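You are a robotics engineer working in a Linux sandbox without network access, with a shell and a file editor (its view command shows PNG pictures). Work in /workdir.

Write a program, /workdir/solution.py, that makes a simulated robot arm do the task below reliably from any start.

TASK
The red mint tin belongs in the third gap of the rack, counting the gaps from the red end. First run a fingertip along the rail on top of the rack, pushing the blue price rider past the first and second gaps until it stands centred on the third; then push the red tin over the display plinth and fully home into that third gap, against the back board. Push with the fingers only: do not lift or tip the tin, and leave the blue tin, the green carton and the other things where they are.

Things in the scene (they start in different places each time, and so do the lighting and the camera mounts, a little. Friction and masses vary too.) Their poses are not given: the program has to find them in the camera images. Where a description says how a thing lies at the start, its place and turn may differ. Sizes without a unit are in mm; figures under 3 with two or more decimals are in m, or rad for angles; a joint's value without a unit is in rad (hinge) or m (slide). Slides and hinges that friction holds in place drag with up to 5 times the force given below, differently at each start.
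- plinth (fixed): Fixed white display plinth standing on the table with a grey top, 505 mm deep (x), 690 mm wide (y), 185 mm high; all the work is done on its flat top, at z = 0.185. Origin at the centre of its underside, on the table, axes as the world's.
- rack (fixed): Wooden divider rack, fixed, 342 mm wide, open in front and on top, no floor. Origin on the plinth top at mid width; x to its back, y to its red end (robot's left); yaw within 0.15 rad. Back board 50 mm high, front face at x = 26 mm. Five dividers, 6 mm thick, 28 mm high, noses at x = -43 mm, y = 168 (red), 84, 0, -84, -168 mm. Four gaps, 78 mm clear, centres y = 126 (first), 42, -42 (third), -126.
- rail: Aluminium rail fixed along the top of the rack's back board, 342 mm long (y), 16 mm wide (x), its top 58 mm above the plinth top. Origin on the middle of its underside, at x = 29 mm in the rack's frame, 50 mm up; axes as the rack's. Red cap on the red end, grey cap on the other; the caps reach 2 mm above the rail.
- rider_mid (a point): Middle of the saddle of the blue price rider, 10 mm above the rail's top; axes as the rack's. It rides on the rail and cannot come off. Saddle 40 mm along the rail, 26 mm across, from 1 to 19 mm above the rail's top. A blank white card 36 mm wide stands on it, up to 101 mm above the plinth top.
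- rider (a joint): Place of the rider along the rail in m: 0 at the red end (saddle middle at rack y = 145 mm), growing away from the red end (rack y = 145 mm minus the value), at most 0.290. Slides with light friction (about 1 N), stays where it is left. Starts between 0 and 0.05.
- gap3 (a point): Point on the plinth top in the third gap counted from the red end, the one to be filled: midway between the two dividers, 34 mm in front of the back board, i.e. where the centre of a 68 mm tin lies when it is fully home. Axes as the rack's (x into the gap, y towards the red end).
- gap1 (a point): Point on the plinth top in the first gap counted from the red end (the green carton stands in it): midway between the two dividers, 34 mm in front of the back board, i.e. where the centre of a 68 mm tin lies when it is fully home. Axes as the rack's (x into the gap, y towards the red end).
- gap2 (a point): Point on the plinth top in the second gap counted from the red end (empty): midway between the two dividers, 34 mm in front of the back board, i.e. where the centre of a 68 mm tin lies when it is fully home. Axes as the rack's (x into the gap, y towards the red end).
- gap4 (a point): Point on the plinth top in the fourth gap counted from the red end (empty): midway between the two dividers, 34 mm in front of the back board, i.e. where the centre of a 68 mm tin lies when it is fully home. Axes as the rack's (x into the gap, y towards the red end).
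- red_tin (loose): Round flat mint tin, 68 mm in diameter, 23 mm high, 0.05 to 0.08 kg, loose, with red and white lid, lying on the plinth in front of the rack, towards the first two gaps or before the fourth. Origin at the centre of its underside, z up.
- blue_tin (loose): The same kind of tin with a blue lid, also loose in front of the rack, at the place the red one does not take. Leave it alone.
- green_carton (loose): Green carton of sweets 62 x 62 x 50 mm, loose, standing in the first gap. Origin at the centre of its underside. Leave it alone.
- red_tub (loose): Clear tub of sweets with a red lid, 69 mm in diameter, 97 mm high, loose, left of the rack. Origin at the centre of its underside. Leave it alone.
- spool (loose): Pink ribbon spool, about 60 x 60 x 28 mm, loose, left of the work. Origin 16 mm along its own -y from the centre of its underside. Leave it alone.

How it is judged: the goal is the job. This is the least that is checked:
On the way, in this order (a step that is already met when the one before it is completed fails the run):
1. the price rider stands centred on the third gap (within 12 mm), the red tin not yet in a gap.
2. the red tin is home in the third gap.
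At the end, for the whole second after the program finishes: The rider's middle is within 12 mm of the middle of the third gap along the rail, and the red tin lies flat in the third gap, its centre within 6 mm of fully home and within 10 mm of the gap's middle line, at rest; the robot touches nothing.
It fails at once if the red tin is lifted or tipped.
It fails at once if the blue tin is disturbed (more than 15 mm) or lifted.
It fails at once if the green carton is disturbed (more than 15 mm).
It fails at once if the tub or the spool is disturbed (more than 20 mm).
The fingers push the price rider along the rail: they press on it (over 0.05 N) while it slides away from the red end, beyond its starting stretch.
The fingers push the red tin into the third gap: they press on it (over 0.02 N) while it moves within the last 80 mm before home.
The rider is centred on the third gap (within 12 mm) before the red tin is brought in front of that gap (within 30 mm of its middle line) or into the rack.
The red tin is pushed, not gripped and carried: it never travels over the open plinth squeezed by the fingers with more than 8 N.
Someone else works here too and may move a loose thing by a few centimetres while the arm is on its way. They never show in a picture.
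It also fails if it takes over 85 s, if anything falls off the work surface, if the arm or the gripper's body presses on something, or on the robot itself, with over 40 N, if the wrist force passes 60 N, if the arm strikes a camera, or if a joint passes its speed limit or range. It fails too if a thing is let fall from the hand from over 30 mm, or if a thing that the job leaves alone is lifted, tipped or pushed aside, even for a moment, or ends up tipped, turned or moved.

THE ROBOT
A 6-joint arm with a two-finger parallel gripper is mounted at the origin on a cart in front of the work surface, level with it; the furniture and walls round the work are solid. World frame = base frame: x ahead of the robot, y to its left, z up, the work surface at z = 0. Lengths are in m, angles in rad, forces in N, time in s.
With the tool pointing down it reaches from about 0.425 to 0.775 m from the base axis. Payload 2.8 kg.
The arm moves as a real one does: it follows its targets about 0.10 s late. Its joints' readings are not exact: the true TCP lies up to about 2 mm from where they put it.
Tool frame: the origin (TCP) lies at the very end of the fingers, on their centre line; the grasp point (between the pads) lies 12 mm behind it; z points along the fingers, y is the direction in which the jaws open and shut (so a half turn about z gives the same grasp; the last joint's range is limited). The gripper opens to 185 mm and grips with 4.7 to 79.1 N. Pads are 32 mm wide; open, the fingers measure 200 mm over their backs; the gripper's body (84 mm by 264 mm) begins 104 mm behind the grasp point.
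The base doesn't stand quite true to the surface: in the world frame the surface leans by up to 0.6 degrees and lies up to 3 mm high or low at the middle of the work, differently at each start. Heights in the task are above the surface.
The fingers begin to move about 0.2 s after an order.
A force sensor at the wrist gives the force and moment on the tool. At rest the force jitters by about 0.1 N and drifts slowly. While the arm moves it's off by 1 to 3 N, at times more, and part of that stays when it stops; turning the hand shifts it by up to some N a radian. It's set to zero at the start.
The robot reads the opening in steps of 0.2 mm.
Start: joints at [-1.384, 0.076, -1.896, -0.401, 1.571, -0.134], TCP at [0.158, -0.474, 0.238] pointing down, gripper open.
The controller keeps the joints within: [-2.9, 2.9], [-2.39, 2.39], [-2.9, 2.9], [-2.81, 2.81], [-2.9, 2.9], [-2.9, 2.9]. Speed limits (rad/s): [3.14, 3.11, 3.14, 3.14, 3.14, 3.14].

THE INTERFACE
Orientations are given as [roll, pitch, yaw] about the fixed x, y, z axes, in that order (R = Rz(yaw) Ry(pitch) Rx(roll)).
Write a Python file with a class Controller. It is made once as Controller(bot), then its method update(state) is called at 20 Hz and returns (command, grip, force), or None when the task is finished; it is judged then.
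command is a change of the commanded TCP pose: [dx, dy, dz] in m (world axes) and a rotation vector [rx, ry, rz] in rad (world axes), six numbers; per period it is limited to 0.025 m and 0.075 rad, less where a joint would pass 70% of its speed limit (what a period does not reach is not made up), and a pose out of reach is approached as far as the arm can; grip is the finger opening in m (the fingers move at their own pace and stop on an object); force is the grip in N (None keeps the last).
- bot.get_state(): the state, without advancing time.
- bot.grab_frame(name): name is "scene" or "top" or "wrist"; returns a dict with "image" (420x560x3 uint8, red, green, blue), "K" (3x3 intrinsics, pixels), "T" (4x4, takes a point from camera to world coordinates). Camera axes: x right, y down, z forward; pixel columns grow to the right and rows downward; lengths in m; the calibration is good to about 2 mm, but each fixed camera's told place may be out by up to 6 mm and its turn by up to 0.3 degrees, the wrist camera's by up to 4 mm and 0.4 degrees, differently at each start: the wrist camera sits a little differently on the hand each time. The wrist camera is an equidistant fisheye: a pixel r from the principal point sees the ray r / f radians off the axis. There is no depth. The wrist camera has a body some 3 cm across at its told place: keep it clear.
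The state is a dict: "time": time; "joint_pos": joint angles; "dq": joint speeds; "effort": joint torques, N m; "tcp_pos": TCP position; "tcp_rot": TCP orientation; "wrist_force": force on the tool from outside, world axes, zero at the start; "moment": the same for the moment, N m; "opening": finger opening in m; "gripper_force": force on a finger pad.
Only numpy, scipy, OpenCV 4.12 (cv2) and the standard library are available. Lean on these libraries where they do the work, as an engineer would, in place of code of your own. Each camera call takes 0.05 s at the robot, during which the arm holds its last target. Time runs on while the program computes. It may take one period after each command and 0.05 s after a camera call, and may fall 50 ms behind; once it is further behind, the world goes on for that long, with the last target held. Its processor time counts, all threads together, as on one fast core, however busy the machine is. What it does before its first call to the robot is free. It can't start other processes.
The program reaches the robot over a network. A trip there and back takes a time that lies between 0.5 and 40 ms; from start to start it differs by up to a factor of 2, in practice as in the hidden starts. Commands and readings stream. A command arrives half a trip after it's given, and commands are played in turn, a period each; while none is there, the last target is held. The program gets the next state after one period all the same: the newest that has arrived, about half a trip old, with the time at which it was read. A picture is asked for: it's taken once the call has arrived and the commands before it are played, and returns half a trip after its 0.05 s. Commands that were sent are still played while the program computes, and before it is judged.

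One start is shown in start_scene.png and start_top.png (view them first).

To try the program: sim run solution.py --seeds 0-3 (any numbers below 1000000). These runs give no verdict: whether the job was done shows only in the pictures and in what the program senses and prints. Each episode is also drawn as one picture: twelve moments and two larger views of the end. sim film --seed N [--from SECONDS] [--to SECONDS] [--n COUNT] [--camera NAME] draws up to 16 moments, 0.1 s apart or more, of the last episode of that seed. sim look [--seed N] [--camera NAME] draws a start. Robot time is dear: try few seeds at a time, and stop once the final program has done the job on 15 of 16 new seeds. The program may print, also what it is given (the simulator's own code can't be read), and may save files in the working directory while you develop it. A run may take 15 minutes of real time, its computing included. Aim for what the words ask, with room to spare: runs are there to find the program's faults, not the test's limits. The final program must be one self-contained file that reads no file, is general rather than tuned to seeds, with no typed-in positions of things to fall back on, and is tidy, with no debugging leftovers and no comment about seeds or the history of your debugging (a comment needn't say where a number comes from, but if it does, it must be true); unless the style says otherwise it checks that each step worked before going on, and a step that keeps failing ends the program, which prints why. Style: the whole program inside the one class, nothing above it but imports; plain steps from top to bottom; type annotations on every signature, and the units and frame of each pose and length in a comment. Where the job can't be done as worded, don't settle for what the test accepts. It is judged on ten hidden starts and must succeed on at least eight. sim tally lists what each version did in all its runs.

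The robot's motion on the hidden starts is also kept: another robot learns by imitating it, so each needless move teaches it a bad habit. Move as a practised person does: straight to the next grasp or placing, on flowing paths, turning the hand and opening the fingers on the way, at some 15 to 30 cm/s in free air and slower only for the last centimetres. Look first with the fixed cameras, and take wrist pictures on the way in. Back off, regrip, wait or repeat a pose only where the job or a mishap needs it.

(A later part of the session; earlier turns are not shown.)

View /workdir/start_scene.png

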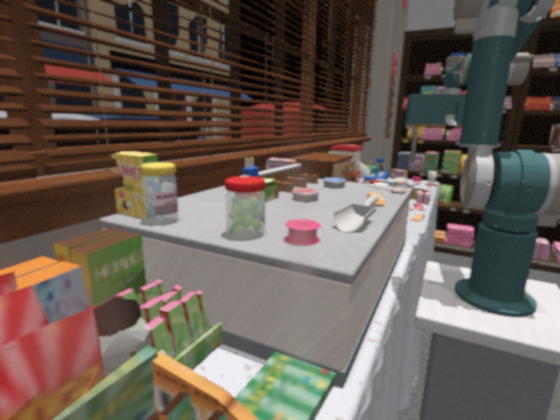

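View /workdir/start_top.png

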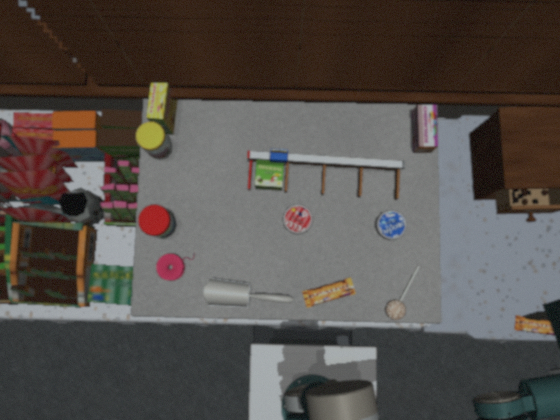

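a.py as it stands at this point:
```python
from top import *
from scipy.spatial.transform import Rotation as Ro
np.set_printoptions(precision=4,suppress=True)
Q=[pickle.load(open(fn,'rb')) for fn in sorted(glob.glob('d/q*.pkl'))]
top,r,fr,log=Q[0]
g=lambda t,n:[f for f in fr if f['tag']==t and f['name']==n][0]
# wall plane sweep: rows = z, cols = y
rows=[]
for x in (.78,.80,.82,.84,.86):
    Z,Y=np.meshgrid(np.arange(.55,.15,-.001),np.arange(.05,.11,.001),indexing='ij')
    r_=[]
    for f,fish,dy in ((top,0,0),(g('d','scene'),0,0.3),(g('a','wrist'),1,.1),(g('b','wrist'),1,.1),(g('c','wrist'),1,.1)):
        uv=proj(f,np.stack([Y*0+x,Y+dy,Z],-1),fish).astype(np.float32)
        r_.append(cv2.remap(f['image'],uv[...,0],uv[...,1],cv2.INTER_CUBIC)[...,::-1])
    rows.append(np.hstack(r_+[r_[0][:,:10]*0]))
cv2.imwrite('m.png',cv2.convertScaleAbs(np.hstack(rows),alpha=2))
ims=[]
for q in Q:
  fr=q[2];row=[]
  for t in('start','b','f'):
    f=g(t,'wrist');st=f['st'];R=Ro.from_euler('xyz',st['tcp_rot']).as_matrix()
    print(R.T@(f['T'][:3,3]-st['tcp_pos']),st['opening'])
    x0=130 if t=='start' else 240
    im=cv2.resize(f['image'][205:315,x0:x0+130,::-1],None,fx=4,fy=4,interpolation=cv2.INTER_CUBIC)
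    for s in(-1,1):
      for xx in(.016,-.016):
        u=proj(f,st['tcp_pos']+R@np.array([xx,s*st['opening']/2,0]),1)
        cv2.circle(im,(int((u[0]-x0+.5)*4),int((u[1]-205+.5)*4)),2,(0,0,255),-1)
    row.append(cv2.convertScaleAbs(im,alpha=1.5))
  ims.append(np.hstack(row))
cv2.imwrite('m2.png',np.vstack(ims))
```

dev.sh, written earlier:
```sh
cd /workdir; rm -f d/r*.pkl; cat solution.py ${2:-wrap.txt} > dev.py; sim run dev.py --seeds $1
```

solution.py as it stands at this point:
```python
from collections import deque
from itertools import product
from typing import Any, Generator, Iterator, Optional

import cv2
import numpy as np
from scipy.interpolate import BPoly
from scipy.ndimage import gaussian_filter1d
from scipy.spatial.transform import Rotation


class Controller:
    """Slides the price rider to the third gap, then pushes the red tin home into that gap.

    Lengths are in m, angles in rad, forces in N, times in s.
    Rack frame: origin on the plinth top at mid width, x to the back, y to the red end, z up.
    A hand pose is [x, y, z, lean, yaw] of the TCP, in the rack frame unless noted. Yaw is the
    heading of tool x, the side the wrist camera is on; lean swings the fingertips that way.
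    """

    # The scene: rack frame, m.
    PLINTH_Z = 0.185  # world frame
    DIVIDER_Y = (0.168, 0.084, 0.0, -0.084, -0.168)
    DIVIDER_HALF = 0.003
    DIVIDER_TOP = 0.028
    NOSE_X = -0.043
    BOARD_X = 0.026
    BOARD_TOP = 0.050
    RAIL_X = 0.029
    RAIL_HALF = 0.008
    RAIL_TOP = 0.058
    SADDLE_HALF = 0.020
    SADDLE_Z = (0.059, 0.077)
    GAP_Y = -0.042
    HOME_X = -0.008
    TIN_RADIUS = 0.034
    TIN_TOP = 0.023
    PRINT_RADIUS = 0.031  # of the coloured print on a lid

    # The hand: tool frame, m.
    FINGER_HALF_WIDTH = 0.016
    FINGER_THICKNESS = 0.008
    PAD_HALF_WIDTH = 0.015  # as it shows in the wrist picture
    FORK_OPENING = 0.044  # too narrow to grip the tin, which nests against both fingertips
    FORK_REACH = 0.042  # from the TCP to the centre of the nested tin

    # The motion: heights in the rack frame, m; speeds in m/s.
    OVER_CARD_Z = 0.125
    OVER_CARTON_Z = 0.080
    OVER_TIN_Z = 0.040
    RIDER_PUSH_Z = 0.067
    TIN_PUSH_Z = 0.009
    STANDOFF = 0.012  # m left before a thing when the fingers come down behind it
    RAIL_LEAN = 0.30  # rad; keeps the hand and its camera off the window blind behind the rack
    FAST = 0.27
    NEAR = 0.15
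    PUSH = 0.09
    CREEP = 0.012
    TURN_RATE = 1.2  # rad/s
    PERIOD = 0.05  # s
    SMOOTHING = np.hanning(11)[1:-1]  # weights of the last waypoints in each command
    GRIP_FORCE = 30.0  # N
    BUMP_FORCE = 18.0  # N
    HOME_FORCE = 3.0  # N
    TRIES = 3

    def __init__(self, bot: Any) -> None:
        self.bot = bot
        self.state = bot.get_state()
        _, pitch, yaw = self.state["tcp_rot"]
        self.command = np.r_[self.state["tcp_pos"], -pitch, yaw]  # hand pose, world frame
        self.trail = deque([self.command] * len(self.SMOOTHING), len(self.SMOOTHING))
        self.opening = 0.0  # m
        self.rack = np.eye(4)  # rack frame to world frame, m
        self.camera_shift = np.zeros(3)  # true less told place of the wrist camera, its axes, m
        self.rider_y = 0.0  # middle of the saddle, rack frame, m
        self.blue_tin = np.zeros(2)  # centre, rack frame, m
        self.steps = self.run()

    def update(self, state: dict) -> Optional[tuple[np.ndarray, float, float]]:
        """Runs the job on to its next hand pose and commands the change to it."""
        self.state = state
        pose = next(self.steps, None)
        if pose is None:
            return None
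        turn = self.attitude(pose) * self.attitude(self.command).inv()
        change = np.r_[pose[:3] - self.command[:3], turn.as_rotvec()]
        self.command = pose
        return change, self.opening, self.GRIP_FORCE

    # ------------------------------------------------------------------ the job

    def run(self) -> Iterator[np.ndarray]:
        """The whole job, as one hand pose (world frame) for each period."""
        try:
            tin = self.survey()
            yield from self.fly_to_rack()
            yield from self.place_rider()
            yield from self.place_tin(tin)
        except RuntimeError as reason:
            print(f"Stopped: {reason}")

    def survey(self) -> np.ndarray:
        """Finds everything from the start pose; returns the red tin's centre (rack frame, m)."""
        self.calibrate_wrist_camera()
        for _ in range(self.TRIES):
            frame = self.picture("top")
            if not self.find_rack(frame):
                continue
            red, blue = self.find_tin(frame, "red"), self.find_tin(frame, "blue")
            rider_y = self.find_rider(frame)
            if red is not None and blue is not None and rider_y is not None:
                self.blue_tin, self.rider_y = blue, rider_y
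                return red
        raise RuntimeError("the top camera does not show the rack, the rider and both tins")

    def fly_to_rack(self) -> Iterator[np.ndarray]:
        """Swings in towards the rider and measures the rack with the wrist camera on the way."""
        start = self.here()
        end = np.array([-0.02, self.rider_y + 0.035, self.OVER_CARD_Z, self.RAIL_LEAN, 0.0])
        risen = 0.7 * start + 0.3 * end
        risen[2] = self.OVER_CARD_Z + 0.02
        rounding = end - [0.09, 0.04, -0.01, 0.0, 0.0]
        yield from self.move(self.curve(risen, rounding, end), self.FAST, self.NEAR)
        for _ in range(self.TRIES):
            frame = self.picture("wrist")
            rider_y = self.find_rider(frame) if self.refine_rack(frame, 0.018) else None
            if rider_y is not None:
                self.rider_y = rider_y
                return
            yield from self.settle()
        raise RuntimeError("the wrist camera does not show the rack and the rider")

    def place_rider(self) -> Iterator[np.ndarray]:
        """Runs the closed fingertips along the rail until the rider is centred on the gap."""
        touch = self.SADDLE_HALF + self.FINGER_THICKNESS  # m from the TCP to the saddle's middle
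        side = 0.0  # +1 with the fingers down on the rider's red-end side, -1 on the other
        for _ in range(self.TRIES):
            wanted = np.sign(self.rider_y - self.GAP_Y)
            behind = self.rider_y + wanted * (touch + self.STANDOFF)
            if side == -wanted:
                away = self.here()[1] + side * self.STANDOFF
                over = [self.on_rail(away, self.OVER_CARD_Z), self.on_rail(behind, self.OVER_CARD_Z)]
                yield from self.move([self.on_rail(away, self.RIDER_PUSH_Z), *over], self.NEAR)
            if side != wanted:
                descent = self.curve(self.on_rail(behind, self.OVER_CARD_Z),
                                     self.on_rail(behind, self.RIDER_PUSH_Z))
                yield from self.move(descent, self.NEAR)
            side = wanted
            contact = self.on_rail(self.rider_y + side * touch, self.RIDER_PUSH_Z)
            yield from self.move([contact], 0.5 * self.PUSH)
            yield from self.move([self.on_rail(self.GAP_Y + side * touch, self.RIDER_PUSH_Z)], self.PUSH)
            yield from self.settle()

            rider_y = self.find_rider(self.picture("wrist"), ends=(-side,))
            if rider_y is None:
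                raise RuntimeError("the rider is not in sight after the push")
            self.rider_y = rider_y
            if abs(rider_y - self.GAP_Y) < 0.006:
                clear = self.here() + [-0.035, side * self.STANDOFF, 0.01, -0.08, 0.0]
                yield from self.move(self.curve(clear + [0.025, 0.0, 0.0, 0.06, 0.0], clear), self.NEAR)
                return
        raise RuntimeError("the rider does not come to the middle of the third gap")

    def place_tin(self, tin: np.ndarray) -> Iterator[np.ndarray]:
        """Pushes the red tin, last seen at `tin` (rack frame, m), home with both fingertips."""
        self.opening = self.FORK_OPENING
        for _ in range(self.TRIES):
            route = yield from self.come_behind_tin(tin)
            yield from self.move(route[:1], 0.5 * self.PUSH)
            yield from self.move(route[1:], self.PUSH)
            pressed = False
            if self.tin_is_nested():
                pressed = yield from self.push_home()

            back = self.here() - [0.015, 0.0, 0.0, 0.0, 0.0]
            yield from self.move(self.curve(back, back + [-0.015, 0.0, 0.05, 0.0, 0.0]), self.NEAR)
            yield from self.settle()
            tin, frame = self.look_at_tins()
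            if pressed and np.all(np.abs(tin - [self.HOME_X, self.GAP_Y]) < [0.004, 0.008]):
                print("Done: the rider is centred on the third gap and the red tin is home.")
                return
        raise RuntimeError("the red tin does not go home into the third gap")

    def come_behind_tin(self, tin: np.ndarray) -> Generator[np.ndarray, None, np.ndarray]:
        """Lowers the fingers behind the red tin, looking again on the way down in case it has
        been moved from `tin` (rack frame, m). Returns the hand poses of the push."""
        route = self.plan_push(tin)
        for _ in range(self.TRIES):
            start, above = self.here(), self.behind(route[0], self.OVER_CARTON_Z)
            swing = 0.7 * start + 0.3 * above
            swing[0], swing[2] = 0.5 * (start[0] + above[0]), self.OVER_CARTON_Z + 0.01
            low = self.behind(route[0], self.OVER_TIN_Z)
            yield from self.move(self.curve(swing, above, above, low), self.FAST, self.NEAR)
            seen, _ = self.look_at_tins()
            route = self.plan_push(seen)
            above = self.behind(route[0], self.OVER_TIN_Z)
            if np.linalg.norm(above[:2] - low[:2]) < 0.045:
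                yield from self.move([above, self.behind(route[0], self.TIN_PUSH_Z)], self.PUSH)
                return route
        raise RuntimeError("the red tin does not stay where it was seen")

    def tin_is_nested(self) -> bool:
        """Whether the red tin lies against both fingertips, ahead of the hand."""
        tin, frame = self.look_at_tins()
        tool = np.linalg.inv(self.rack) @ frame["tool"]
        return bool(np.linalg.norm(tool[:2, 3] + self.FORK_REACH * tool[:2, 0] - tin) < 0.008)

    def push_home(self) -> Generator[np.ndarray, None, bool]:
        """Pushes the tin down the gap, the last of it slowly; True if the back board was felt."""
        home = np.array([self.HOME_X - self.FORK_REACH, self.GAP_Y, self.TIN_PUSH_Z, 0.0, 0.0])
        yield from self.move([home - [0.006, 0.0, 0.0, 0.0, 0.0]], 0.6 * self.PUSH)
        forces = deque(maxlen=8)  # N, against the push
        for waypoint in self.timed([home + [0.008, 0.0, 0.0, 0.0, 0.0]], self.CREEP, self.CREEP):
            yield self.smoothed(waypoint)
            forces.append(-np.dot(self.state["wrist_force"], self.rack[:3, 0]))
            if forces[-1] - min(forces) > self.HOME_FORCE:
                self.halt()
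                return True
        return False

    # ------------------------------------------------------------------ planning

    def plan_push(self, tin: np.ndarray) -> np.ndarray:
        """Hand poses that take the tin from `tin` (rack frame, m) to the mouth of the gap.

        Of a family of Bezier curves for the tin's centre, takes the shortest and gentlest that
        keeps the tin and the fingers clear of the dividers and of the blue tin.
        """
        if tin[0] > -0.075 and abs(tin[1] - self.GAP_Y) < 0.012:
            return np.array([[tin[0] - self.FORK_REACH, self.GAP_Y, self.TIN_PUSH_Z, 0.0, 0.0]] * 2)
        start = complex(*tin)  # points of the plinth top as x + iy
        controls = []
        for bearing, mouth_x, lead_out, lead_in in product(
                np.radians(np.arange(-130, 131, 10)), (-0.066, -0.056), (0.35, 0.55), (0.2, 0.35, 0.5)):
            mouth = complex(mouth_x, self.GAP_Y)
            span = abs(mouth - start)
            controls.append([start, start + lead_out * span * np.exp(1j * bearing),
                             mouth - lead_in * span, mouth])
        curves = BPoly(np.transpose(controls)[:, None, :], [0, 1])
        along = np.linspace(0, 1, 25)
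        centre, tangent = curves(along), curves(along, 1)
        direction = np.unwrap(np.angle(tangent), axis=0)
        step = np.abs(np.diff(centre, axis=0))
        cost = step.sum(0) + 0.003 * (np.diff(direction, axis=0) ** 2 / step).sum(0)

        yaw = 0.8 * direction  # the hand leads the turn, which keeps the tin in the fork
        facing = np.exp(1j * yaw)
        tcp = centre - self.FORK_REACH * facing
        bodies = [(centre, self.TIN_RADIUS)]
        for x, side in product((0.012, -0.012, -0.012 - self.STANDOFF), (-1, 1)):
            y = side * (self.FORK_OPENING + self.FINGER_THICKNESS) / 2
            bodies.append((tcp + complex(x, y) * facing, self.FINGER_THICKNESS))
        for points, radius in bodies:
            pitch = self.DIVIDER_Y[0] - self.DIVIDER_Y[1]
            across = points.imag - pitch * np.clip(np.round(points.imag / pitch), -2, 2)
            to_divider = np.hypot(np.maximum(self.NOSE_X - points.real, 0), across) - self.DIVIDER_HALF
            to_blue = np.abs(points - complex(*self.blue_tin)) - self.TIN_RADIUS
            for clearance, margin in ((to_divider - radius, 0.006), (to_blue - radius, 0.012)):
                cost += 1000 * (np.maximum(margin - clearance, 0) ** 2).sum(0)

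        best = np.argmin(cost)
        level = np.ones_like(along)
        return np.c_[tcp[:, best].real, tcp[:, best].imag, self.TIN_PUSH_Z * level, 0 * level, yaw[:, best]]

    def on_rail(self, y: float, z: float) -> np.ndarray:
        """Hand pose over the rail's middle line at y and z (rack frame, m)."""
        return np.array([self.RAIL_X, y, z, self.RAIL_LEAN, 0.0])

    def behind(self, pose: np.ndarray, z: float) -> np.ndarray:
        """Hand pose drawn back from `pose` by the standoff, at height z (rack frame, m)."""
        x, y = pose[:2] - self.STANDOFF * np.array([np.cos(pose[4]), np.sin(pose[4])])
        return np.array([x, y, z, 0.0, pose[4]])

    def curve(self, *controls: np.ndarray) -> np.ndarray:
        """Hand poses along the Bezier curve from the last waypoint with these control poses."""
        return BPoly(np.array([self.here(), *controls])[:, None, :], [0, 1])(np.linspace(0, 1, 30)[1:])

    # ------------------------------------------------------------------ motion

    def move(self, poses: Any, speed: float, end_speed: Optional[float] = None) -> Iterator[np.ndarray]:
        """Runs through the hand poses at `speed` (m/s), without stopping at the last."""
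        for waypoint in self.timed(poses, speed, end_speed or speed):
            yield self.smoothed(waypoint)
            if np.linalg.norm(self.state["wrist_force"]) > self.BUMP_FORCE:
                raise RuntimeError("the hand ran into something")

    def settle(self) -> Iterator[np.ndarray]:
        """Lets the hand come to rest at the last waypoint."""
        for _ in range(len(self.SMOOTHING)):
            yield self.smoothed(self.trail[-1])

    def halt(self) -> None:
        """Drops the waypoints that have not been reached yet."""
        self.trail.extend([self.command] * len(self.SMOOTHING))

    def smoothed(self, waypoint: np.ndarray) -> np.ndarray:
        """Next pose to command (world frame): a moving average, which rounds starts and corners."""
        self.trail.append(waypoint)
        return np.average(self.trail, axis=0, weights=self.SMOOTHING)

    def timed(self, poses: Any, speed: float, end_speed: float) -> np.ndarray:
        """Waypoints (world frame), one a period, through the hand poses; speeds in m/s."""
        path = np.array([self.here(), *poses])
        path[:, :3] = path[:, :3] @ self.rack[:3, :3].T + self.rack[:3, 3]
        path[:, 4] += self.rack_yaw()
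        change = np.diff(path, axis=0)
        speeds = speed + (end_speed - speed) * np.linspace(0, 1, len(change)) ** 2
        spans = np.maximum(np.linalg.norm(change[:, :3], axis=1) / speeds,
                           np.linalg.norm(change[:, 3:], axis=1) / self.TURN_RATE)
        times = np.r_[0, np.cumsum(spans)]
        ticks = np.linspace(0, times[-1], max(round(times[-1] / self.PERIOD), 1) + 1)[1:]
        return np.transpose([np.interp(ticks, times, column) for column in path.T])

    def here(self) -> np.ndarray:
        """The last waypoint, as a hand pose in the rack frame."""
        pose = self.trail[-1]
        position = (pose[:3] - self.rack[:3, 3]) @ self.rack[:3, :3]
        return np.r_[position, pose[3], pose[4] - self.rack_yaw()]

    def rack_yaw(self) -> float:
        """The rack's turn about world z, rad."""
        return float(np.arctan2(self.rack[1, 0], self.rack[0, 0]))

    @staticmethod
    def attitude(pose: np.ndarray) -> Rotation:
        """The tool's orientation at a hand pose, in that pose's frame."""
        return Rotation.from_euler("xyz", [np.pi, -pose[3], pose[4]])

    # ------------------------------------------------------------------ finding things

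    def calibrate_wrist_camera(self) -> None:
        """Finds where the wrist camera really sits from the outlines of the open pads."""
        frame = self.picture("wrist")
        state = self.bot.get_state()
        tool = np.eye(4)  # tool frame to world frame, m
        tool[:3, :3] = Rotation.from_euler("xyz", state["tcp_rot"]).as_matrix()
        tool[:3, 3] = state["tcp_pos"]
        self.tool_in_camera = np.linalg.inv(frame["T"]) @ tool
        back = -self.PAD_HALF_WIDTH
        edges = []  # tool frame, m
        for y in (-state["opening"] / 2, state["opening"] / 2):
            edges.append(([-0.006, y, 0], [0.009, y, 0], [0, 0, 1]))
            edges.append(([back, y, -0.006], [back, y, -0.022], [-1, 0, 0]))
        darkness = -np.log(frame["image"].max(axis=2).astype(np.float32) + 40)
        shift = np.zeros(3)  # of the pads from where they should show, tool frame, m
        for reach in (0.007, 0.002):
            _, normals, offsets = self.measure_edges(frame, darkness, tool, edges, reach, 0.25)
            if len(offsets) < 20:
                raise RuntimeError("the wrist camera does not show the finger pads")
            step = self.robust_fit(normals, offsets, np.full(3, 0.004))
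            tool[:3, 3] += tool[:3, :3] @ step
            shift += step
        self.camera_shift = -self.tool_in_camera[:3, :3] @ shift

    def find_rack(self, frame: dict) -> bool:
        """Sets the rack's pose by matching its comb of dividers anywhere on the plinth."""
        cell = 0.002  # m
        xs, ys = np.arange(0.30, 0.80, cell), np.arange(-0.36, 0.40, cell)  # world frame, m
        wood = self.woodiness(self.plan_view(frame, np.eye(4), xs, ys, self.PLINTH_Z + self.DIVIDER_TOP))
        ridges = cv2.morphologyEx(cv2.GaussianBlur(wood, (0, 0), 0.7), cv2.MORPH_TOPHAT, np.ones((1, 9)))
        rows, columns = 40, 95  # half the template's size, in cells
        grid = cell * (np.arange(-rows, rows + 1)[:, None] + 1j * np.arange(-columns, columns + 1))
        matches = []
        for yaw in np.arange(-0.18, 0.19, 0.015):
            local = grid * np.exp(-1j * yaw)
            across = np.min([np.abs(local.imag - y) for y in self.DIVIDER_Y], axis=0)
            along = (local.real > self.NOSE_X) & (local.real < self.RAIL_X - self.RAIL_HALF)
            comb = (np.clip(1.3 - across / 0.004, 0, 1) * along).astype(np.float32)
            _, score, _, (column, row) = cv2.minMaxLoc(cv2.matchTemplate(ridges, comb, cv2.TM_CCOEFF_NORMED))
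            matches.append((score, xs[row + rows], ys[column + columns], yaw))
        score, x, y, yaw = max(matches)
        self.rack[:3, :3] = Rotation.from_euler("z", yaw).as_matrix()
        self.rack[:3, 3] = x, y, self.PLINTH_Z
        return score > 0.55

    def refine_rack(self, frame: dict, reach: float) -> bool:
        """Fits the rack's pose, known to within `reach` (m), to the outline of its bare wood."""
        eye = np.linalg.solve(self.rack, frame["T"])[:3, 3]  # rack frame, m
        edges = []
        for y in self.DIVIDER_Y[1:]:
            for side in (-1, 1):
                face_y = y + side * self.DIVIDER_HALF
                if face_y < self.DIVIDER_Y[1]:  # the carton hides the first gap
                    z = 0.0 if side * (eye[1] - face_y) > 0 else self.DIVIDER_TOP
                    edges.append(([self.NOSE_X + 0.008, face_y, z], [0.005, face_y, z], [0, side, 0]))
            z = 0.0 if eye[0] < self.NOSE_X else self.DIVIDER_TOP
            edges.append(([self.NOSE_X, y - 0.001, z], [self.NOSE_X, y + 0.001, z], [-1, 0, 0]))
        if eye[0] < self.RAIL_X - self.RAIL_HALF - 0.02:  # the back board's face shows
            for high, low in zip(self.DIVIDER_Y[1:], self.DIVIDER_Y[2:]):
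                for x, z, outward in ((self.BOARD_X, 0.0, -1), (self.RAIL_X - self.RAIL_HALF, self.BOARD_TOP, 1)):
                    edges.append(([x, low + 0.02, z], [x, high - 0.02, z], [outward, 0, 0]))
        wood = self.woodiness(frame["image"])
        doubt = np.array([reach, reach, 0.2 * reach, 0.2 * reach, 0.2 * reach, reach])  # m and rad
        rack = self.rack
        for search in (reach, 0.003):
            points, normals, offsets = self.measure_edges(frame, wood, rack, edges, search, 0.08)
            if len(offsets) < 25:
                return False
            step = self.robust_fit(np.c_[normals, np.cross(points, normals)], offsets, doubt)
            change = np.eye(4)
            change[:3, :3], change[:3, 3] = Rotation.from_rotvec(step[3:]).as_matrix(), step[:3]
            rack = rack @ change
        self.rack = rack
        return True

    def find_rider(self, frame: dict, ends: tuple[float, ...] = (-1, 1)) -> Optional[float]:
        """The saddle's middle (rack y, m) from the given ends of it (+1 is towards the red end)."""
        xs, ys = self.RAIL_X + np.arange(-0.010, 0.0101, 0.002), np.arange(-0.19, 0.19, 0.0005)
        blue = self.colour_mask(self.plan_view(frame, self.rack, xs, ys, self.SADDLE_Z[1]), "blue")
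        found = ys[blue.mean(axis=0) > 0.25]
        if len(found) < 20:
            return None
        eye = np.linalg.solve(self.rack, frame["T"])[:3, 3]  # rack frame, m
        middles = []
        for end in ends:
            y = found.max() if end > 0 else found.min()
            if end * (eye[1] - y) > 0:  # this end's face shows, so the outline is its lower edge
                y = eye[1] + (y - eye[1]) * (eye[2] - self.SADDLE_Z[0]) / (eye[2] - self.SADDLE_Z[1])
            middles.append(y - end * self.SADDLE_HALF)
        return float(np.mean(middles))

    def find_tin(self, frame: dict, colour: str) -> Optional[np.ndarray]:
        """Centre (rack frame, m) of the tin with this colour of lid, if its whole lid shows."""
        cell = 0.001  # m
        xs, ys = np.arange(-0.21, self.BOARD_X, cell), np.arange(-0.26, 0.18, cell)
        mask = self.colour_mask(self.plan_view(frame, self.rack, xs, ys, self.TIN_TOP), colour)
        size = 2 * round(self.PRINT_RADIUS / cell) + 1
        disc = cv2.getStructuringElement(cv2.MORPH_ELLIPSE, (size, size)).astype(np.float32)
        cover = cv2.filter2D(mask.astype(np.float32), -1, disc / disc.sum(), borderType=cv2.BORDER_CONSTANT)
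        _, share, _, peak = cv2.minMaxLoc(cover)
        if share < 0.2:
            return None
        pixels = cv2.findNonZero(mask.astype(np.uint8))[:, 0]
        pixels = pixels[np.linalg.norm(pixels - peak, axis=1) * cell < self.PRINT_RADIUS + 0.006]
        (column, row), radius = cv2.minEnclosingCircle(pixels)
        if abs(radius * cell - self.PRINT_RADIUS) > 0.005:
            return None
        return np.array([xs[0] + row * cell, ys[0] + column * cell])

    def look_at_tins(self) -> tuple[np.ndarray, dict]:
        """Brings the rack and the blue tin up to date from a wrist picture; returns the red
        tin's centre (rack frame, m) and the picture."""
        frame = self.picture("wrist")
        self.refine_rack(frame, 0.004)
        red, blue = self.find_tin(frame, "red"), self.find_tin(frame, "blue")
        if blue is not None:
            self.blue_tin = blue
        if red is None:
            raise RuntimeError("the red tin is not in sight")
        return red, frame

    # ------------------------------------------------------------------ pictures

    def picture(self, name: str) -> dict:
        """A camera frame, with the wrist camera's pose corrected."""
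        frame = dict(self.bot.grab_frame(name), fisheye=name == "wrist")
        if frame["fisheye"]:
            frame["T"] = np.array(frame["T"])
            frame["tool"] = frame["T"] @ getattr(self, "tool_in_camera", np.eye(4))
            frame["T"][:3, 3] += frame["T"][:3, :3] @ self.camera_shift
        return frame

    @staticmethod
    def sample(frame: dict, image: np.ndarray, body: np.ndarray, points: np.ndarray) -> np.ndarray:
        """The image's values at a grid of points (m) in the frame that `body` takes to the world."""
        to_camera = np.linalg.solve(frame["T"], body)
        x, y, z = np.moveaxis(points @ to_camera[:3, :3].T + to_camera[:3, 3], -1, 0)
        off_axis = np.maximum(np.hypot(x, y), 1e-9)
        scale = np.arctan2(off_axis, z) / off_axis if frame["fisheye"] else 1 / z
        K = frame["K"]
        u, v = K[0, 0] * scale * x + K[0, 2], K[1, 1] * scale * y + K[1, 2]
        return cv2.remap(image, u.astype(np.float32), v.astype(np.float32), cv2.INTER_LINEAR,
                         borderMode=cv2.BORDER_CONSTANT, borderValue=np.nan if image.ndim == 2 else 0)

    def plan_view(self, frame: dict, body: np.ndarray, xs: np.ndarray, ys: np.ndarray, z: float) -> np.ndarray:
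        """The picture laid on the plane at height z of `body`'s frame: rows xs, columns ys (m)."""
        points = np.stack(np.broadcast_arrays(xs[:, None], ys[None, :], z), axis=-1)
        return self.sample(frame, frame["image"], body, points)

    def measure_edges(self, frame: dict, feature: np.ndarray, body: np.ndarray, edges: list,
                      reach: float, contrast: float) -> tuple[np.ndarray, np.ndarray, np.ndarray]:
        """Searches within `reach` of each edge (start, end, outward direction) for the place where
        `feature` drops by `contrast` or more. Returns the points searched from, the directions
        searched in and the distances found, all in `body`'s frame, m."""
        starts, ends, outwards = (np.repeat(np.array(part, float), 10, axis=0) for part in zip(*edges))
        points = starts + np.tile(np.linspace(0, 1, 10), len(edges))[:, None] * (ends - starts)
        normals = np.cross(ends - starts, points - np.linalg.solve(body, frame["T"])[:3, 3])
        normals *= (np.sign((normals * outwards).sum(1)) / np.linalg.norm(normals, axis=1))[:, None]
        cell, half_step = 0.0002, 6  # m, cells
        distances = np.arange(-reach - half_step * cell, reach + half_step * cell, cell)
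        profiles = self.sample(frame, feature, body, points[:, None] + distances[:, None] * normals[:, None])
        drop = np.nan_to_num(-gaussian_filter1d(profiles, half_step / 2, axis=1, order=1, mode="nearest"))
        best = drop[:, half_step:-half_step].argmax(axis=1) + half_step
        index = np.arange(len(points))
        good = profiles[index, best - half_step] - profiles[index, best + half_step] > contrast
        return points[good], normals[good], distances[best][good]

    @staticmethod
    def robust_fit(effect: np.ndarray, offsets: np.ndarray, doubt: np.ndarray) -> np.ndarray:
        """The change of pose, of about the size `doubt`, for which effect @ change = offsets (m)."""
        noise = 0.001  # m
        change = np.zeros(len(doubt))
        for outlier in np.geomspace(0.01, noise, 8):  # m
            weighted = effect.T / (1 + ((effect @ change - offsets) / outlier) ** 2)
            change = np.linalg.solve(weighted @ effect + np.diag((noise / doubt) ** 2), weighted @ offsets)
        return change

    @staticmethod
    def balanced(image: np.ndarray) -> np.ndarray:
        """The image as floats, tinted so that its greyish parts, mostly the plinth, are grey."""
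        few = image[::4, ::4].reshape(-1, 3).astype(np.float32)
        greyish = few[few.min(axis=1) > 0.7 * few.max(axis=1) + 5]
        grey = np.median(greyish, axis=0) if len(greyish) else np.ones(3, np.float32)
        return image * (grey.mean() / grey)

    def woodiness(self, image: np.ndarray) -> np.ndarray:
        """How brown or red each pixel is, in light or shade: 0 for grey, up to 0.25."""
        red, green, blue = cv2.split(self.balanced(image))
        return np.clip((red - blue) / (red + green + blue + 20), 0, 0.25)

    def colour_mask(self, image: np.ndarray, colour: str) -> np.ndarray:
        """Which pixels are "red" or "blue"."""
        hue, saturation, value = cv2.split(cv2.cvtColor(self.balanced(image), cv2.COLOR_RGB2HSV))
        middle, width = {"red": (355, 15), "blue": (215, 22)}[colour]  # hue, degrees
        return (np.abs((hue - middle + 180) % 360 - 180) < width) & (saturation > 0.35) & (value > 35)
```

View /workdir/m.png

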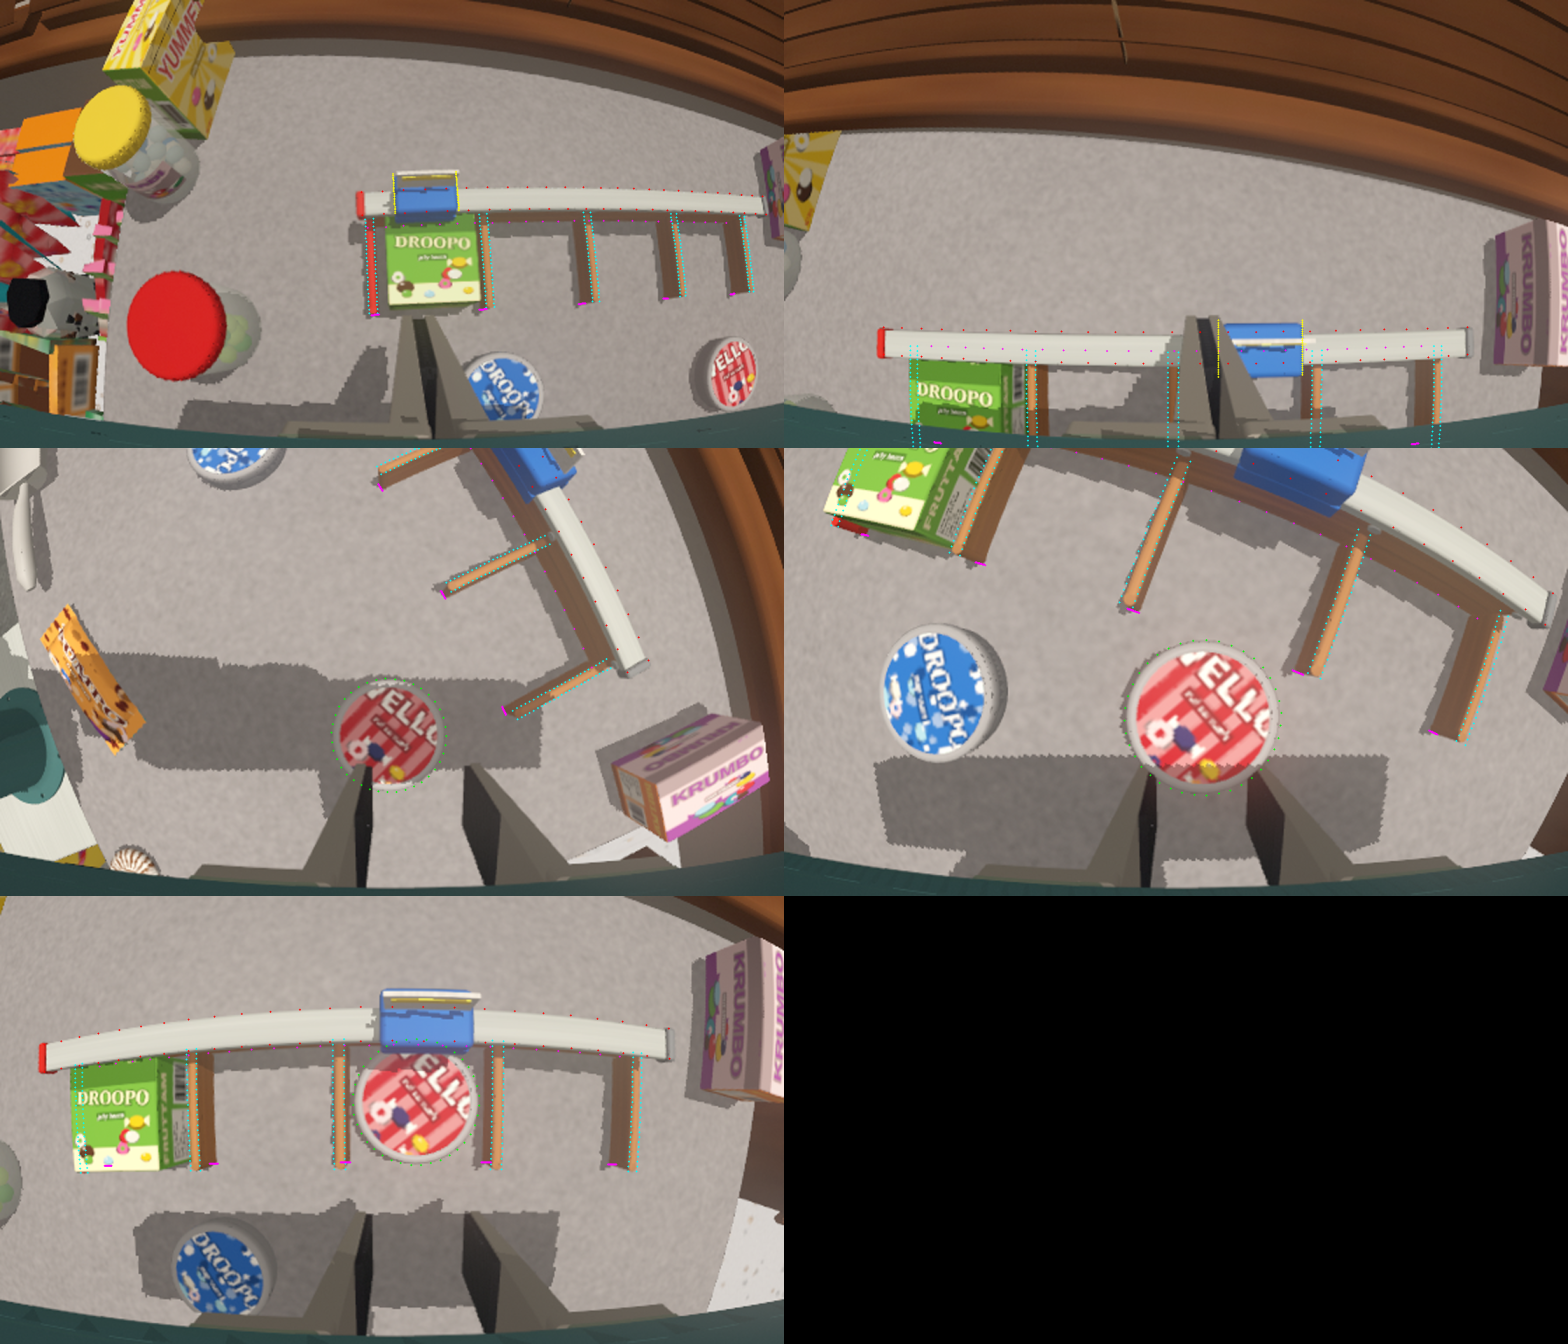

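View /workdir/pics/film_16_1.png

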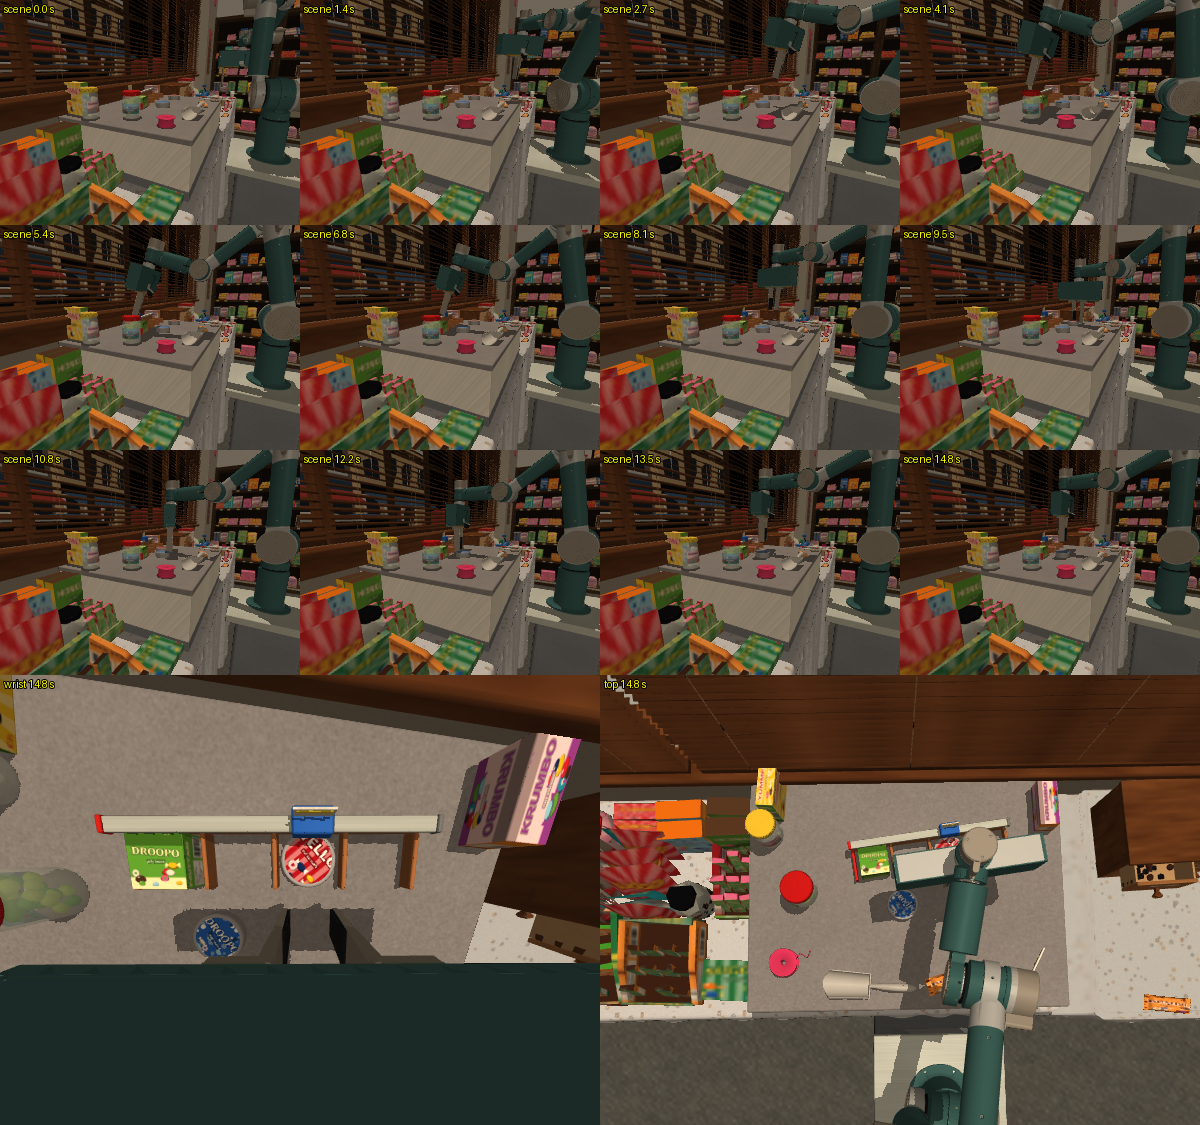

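```bash
cd /workdir; python3 - <<'E'
s=open('solution.py').read()
def rep(a,b):
    global s
    assert s.count(a)==1,a
    s=s.replace(a,b)
def between(a,b,new):
    global s
    i=s.index(a);j=s.index(b,i);s=s[:i]+new+s[j:]
rep("FORK_REACH = 0.042","FORK_REACH = 0.039")
rep("RIDER_PUSH_Z = 0.067","RIDER_PUSH_Z = 0.068")
rep("TIN_PUSH_Z = 0.009","TIN_PUSH_Z = 0.010")
rep("""    PUSH = 0.09
    CREEP = 0.012
""","""    SLIDE = 0.12
    PUSH = 0.09
    TOUCH = 0.05
    CREEP = 0.007
""")
rep("""    HOME_FORCE = 3.0  # N
""","""    HOME_FORCE = 3.0  # N, rise at the wrist
    HOME_PAD_FORCE = 0.7  # N
""")
rep("""        self.rider_y = 0.0  #""","""        self.tool_in_camera = np.eye(4)  # tool frame to the wrist camera's told frame, m
        self.rider_y = 0.0  #""")
rep('getattr(self, "tool_in_camera", np.eye(4))','self.tool_in_camera')
rep('"""A camera frame, with the wrist camera\'s pose corrected."""','"""A camera frame. A wrist frame gets its corrected pose, and the tool\'s (world frame, m)."""')
between("    def place_rider","    # ------------------------------------------------------------------ planning",'''    def place_rider(self) -> Iterator[np.ndarray]:
        """Runs the closed fingertips along the rail until the rider is centred on the gap."""
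        touch = self.SADDLE_HALF + self.FINGER_THICKNESS  # m from the TCP to the saddle's middle
        high, low = self.OVER_CARD_Z, self.RIDER_PUSH_Z
        side = 0.0  # +1 with the fingers down on the rider's red-end side, -1 on the other
        for _ in range(self.TRIES):
            wanted = np.sign(self.rider_y - self.GAP_Y)
            if side == -wanted:  # gone too far: step over the card
                away = self.here()[1] + side * self.STANDOFF
                over = self.on_rail(self.rider_y, high)
                yield from self.move([self.on_rail(away, low), self.on_rail(away, high), over], self.NEAR)
            if side != wanted:
                behind = self.rider_y + wanted * (touch + self.STANDOFF)
                yield from self.move(self.curve(self.on_rail(behind, high), self.on_rail(behind, low)), self.NEAR)
            side = wanted
            yield from self.move([self.on_rail(self.rider_y + side * touch, low)], self.TOUCH)
            yield from self.move([self.on_rail(self.GAP_Y + side * touch, low)], self.SLIDE)
            yield from self.settle()

            rider_y = self.find_rider(self.picture("wrist"), ends=(-side,))
            if rider_y is None:
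                raise RuntimeError("the rider is not in sight after the push")
            self.rider_y = rider_y
            if abs(rider_y - self.GAP_Y) < 0.006:
                freed = self.here() + [-0.010, side * self.STANDOFF, 0.008, 0.0, 0.0]
                yield from self.move(self.curve(freed, freed + [-0.035, 0.0, 0.004, -0.05, 0.0]), self.NEAR)
                return
        raise RuntimeError("the rider does not come to the middle of the third gap")

    def place_tin(self, tin: np.ndarray) -> Iterator[np.ndarray]:
        """Pushes the red tin, last seen at `tin` (rack frame, m), home with both fingertips."""
        self.opening = self.FORK_OPENING
        for _ in range(self.TRIES):
            route = yield from self.come_behind_tin(tin)
            yield from self.move(route[:1], self.TOUCH)
            yield from self.move(route[1:], self.PUSH)
            if self.tin_is_in_fork():
                yield from self.push_home()

            back = self.here() - [0.015, 0.0, 0.0, 0.0, 0.0]
            yield from self.move(self.curve(back, back + [-0.015, 0.0, 0.045, 0.0, 0.0]), self.NEAR)
            yield from self.settle()
            tin = self.look_at_tins(self.picture("wrist"))
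            if tin is None:
                raise RuntimeError("the red tin is not in sight after the push")
            if abs(tin[0] - self.HOME_X) < 0.004 and abs(tin[1] - self.GAP_Y) < 0.008:
                return
        raise RuntimeError("the red tin does not go home into the third gap")

    def come_behind_tin(self, tin: np.ndarray) -> Generator[np.ndarray, None, np.ndarray]:
        """Lowers the fingers behind the red tin, looking again on the way down in case it has
        been moved from `tin` (rack frame, m). Returns the hand poses of the push."""
        route = self.plan_push(tin)
        for _ in range(self.TRIES):
            start, above = self.here(), self.behind(route[0], self.OVER_CARTON_Z)
            swing = 0.7 * start + 0.3 * above
            swing[0], swing[2] = 0.5 * (start[0] + above[0]), self.OVER_CARTON_Z + 0.01
            low = self.behind(route[0], self.OVER_TIN_Z)
            yield from self.move(self.curve(swing, above, above, low), self.FAST, self.PUSH)
            seen = self.look_at_tins(self.picture("wrist"))
            if seen is None:  # look again from further back
                yield from self.move([self.behind(self.behind(low, low[2]), self.OVER_CARD_Z)], self.NEAR)
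                yield from self.settle()
                seen = self.look_at_tins(self.picture("wrist"))
            if seen is None:
                raise RuntimeError("the red tin is not in sight")
            route = self.plan_push(seen)
            low = self.behind(route[0], self.OVER_TIN_Z)
            if np.linalg.norm(low[:3] - self.here()[:3]) < 0.06:
                yield from self.move([low, self.behind(route[0], self.TIN_PUSH_Z)], self.PUSH)
                return route
        raise RuntimeError("the red tin does not stay where it was seen")

    def tin_is_in_fork(self) -> bool:
        """Whether the red tin lies squarely ahead of the two fingertips."""
        frame = self.picture("wrist")
        tin = self.look_at_tins(frame)
        if tin is None:
            return False
        ahead, aside, _, _ = np.linalg.solve(frame["tool"], self.rack @ [*tin, 0, 1])  # tool frame, m
        return -0.008 < ahead - self.FORK_REACH < self.STANDOFF + 0.008 and abs(aside) < 0.007

    def push_home(self) -> Iterator[np.ndarray]:
        """Pushes the tin down the gap, the last few mm slowly, until the back board is felt."""
        home = np.array([self.HOME_X - self.FORK_REACH, self.GAP_Y, self.TIN_PUSH_Z, 0.0, 0.0])
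        yield from self.move([home - [0.003, 0.0, 0.0, 0.0, 0.0]], self.PUSH, self.TOUCH)
        forces = deque(maxlen=8)  # N, against the push
        for waypoint in self.timed([home + [0.006, 0.0, 0.0, 0.0, 0.0]], self.CREEP, self.CREEP):
            yield self.smoothed(waypoint)
            forces.append(-np.dot(self.state["wrist_force"], self.rack[:3, 0]))
            if forces[-1] - min(forces) > self.HOME_FORCE or self.state["gripper_force"] > self.HOME_PAD_FORCE:
                yield self.ease_off()
                return

''')
rep("""            yield from self.place_tin(tin)
""","""            yield from self.place_tin(tin)
            print("Done: the rider is centred on the third gap and the red tin is home.")
""")
rep("""            return np.array([[tin[0] - self.FORK_REACH, self.GAP_Y, self.TIN_PUSH_Z, 0.0, 0.0]] * 2)""",
"""            x = min(tin[0], self.HOME_X - 0.005) - self.FORK_REACH  # already lined up with the gap
            return np.array([[x, self.GAP_Y, self.TIN_PUSH_Z, 0.0, 0.0]] * 2)""")
rep("""                raise RuntimeError("the hand ran""","""                yield self.ease_off()
                raise RuntimeError("the hand ran""")
between("    def halt","    def smoothed",'''    def ease_off(self) -> np.ndarray:
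        """Drops the waypoints not yet reached; returns a pose (world frame) that stops pressing."""
        pose = self.command.copy()
        pose[:3] += 1.5 * (self.state["tcp_pos"] - pose[:3])
        self.trail.extend([pose] * len(self.SMOOTHING))
        return pose

''')
between("    def look_at_tins","    # ------------------------------------------------------------------ pictures",'''    def look_at_tins(self, frame: dict) -> Optional[np.ndarray]:
        """Brings the rack and the blue tin up to date from a wrist picture, as far as they show;
        returns the red tin's centre (rack frame, m)."""
        self.refine_rack(frame, 0.004)
        blue = self.find_tin(frame, "blue")
        if blue is not None:
            self.blue_tin = blue
        return self.find_tin(frame, "red")

''')
rep("self.move([home - [0.003, 0.0, 0.0, 0.0, 0.0]], self.PUSH, self.TOUCH)","self.move([home - [0.003, 0.0, 0.0, 0.0, 0.0]], self.TOUCH)")
open('solution.py','w').write(s)
E
cp wrap.txt wrap2.txt; cat >> wrap2.txt <<'E'
    def run(s):
        yield from super().run()
        for x,y,z,l in((-.08,-.042,0,0),(.029,.04,.058,0)):
            h=s.here();yield from s.move([[h[0],h[1],.075,0,0],[h[0],y,.075,0,0],[x,y,.075,0,0],[x,y,z+.009,0,0]],.1);yield from s.settle();yield from s.settle()
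            s.opening=0;f0=s.state['wrist_force'][2]
            for k in range(10): yield s.command
            for w in s.timed([[x,y,z-.008,0,0]],.005,.005):
                yield s.smoothed(w)
                if s.state['wrist_force'][2]-f0>3.5:
                    print('TOUCH dz',round(1000*((s.state['tcp_pos']-s.rack[:3,3])@s.rack[:3,2]-z),1),s.state['tcp_pos'][2]-z);yield s.ease_off();break
E
sh dev.sh 2-5 wrap2.txt
```

```text
seed 2: ran (24.95 s)
  peaks (forces smoothed over 0.04 s; joint_speed as a share of its limit): {'wrist_N': 16.26, 'joint_speed': 0.5}
  printed:
     top [614. 106. 185.] -0.135 cam [-1.5 -3.  -1. ]
          red [-106.1 -148.8] 
          blue [-106.8   53.2] 
          rider 116.4
     t3.9 rack True [ 607.6  105.6  181.3   -8.4   -8.5 -118.2]
          rider 115.0
          rider -42.0
     t8.3 rack True [ 605.7  107.3  180.7   -8.    -8.6 -119.5]
          red [-105.7 -150. ] [30.3 -8.1]
     t10.7 rack True [ 606.8  107.1  181.6   -7.5   -8.7 -124.4]
          blue [-105.1   52.4] 
          red [-78.9 -47.7] [38.9 -0.1]
     t13.5 rack True [ 605.8  107.1  181.4   -7.2   -8.4 -115.8]
          blue [-105.1   52.8] 
          red [ -6.7 -42.7] [68.7 -1.5]
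    Done: the rider is centred on the third gap and the red tin is home.
    TOUCH dz 2.5 0.18354333825744268
    TOUCH dz 2.8 0.18423093914896294
     id 280491
seed 3: ran (25.25 s)
  peaks (forces smoothed over 0.04 s; joint_speed as a share of its limit): {'wrist_N': 16.13, 'joint_speed': 0.45}
  printed:
     top [596. 118. 185.] 0.03 cam [-0.6 -0.4  2. ]
          red [-109.7   63.7] 
          blue [-115.4 -153.6] 
          rider 140.0
     t3.9 rack True [595.4 121.6 179.1  -8.9  -8.5  33.3]
          rider 140.3
          rider -42.5
     t8.6 rack True [595.1 123.3 180.7  -8.9  -8.6  31.7]
          red [-109.6   63.7] [34.5  8.8]
     t11.0 rack True [593.4 123.6 181.1  -8.2  -8.6  32.4]
          blue [-112.8 -153.7] 
          red [-78.6 -37.6] [38.3  0.1]
     t13.9 rack True [593.1 123.1 180.1  -7.7  -8.4  34.1]
          blue [-112.7 -154.3] 
          red [ -6.9 -42. ] [68.6 -0.4]
    Done: the rider is centred on the third gap and the red tin is home.
    TOUCH dz 2.4 0.18216840142260923
    TOUCH dz 3.4 0.18345682946350275
     id 283662
seed 4: stopped at 17.76 s: the program stopped with an error, or used up its computing time (17.76 s)
  peaks (forces smoothed over 0.04 s; joint_speed as a share of its limit): {'wrist_N': 17.73, 'joint_speed': 0.48}
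  printed:
    Traceback (most recent call last):
      File "/workdir/dev.py", line 563, in update
        o=super().update(st);s.L.append((st,s.command.copy()))
      File "/workdir/dev.py", line 87, in update
        pose = next(self.steps, None)
      File "/workdir/dev.py", line 569, in run
        h=s.here();yield from s.move([[h[0],h[1],.075,0,0],[h[0],y,.075,0,0],[x,y,.075,0,0],[x,y,z+.009,0,0]],.1);yield from s.settle();yield from s.settle()
                   ^^^^^^^^^^^^^^^^^^^^^^^^^^^^^^^^^^^^^^^^^^^^^^^^^^^^^^^^^^^^^^^^^^^^^^^^^^^^^^^^^^^^^^^^^^^^^^
      File "/workdir/dev.py", line 299, in move
        raise RuntimeError("the hand ran into something")
    RuntimeError: the hand ran into something
     top [518.  48. 185.] -0.135 cam [-0.9  1.4 -2.8]
          red [-109.7   75.9] 
          blue [-106.9 -140.1] 
          rider 114.5
     t3.5 rack True [ 5.237e+02  4.640e+01  1.846e+02 -1.180e+01 -1.000e-01 -1.134e+02]
          rider 114.8
          rider -42.0
     t8.0 rack True [ 5.240e+02  4.800e+01  1.856e+02 -1.180e+01 -2.000e-01 -1.143e+02]
          red [-110.2   76.7] [33.1 10.1]
     t10.5 rack True [ 5.218e+02  4.880e+01  1.857e+02 -1.120e+01 -1.000e-01 -1.144e+02]
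          blue [-106.6 -139.7] 
          red [-76.5 -37.7] [39.2 -0.7]
     t13.3 rack True [ 521.5   48.2  185.3  -10.9    0.  -112. ]
          blue [-106.2 -141.2] 
          red [ -6.6 -41.2] [68.6 -1. ]
    Done: the rider is centred on the third gap and the red tin is home.
    TOUCH dz 1.9 0.18766273266494815
seed 5: ran (24.71 s)
  peaks (forces smoothed over 0.04 s; joint_speed as a share of its limit): {'wrist_N': 13.3, 'joint_speed': 0.47}
  printed:
     top [584.  48. 185.] -0.075 cam [-1.6  2.8 -0.8]
          red [-110.7   60.5] 
          blue [-100.9 -146.6] 
          rider 141.3
     t3.7 rack True [584.9  46.5 179.4  -7.8  -6.8 -60.1]
          rider 142.5
          rider -42.5
     t8.2 rack True [583.8  48.4 181.6  -7.8  -6.8 -61.8]
          red [-110.2   60.9] [32.   8.6]
     t10.6 rack True [583.4  49.1 181.2  -7.   -6.6 -59.9]
          blue [ -99.9 -146.8] 
          red [-73.1 -39.9] [39.9  0.7]
     t13.2 rack True [583.2  48.8 180.8  -6.5  -6.5 -58. ]
          blue [ -99.9 -147.4] 
          red [ -8.  -42.3] [69.9  1.3]
    Done: the rider is centred on the third gap and the red tin is home.
    TOUCH dz 2.1 0.18265380931217298
    TOUCH dz 2.5 0.18324851163395714
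     id 273722
seed 2 drawn, picture: /workdir/pics/film_20_2.png
seed 3 drawn, picture: /workdir/pics/film_20_3.png
seed 4 drawn, picture: /workdir/pics/film_20_4.png
seed 5 drawn, picture: /workdir/pics/film_20_5.png
4 run
```

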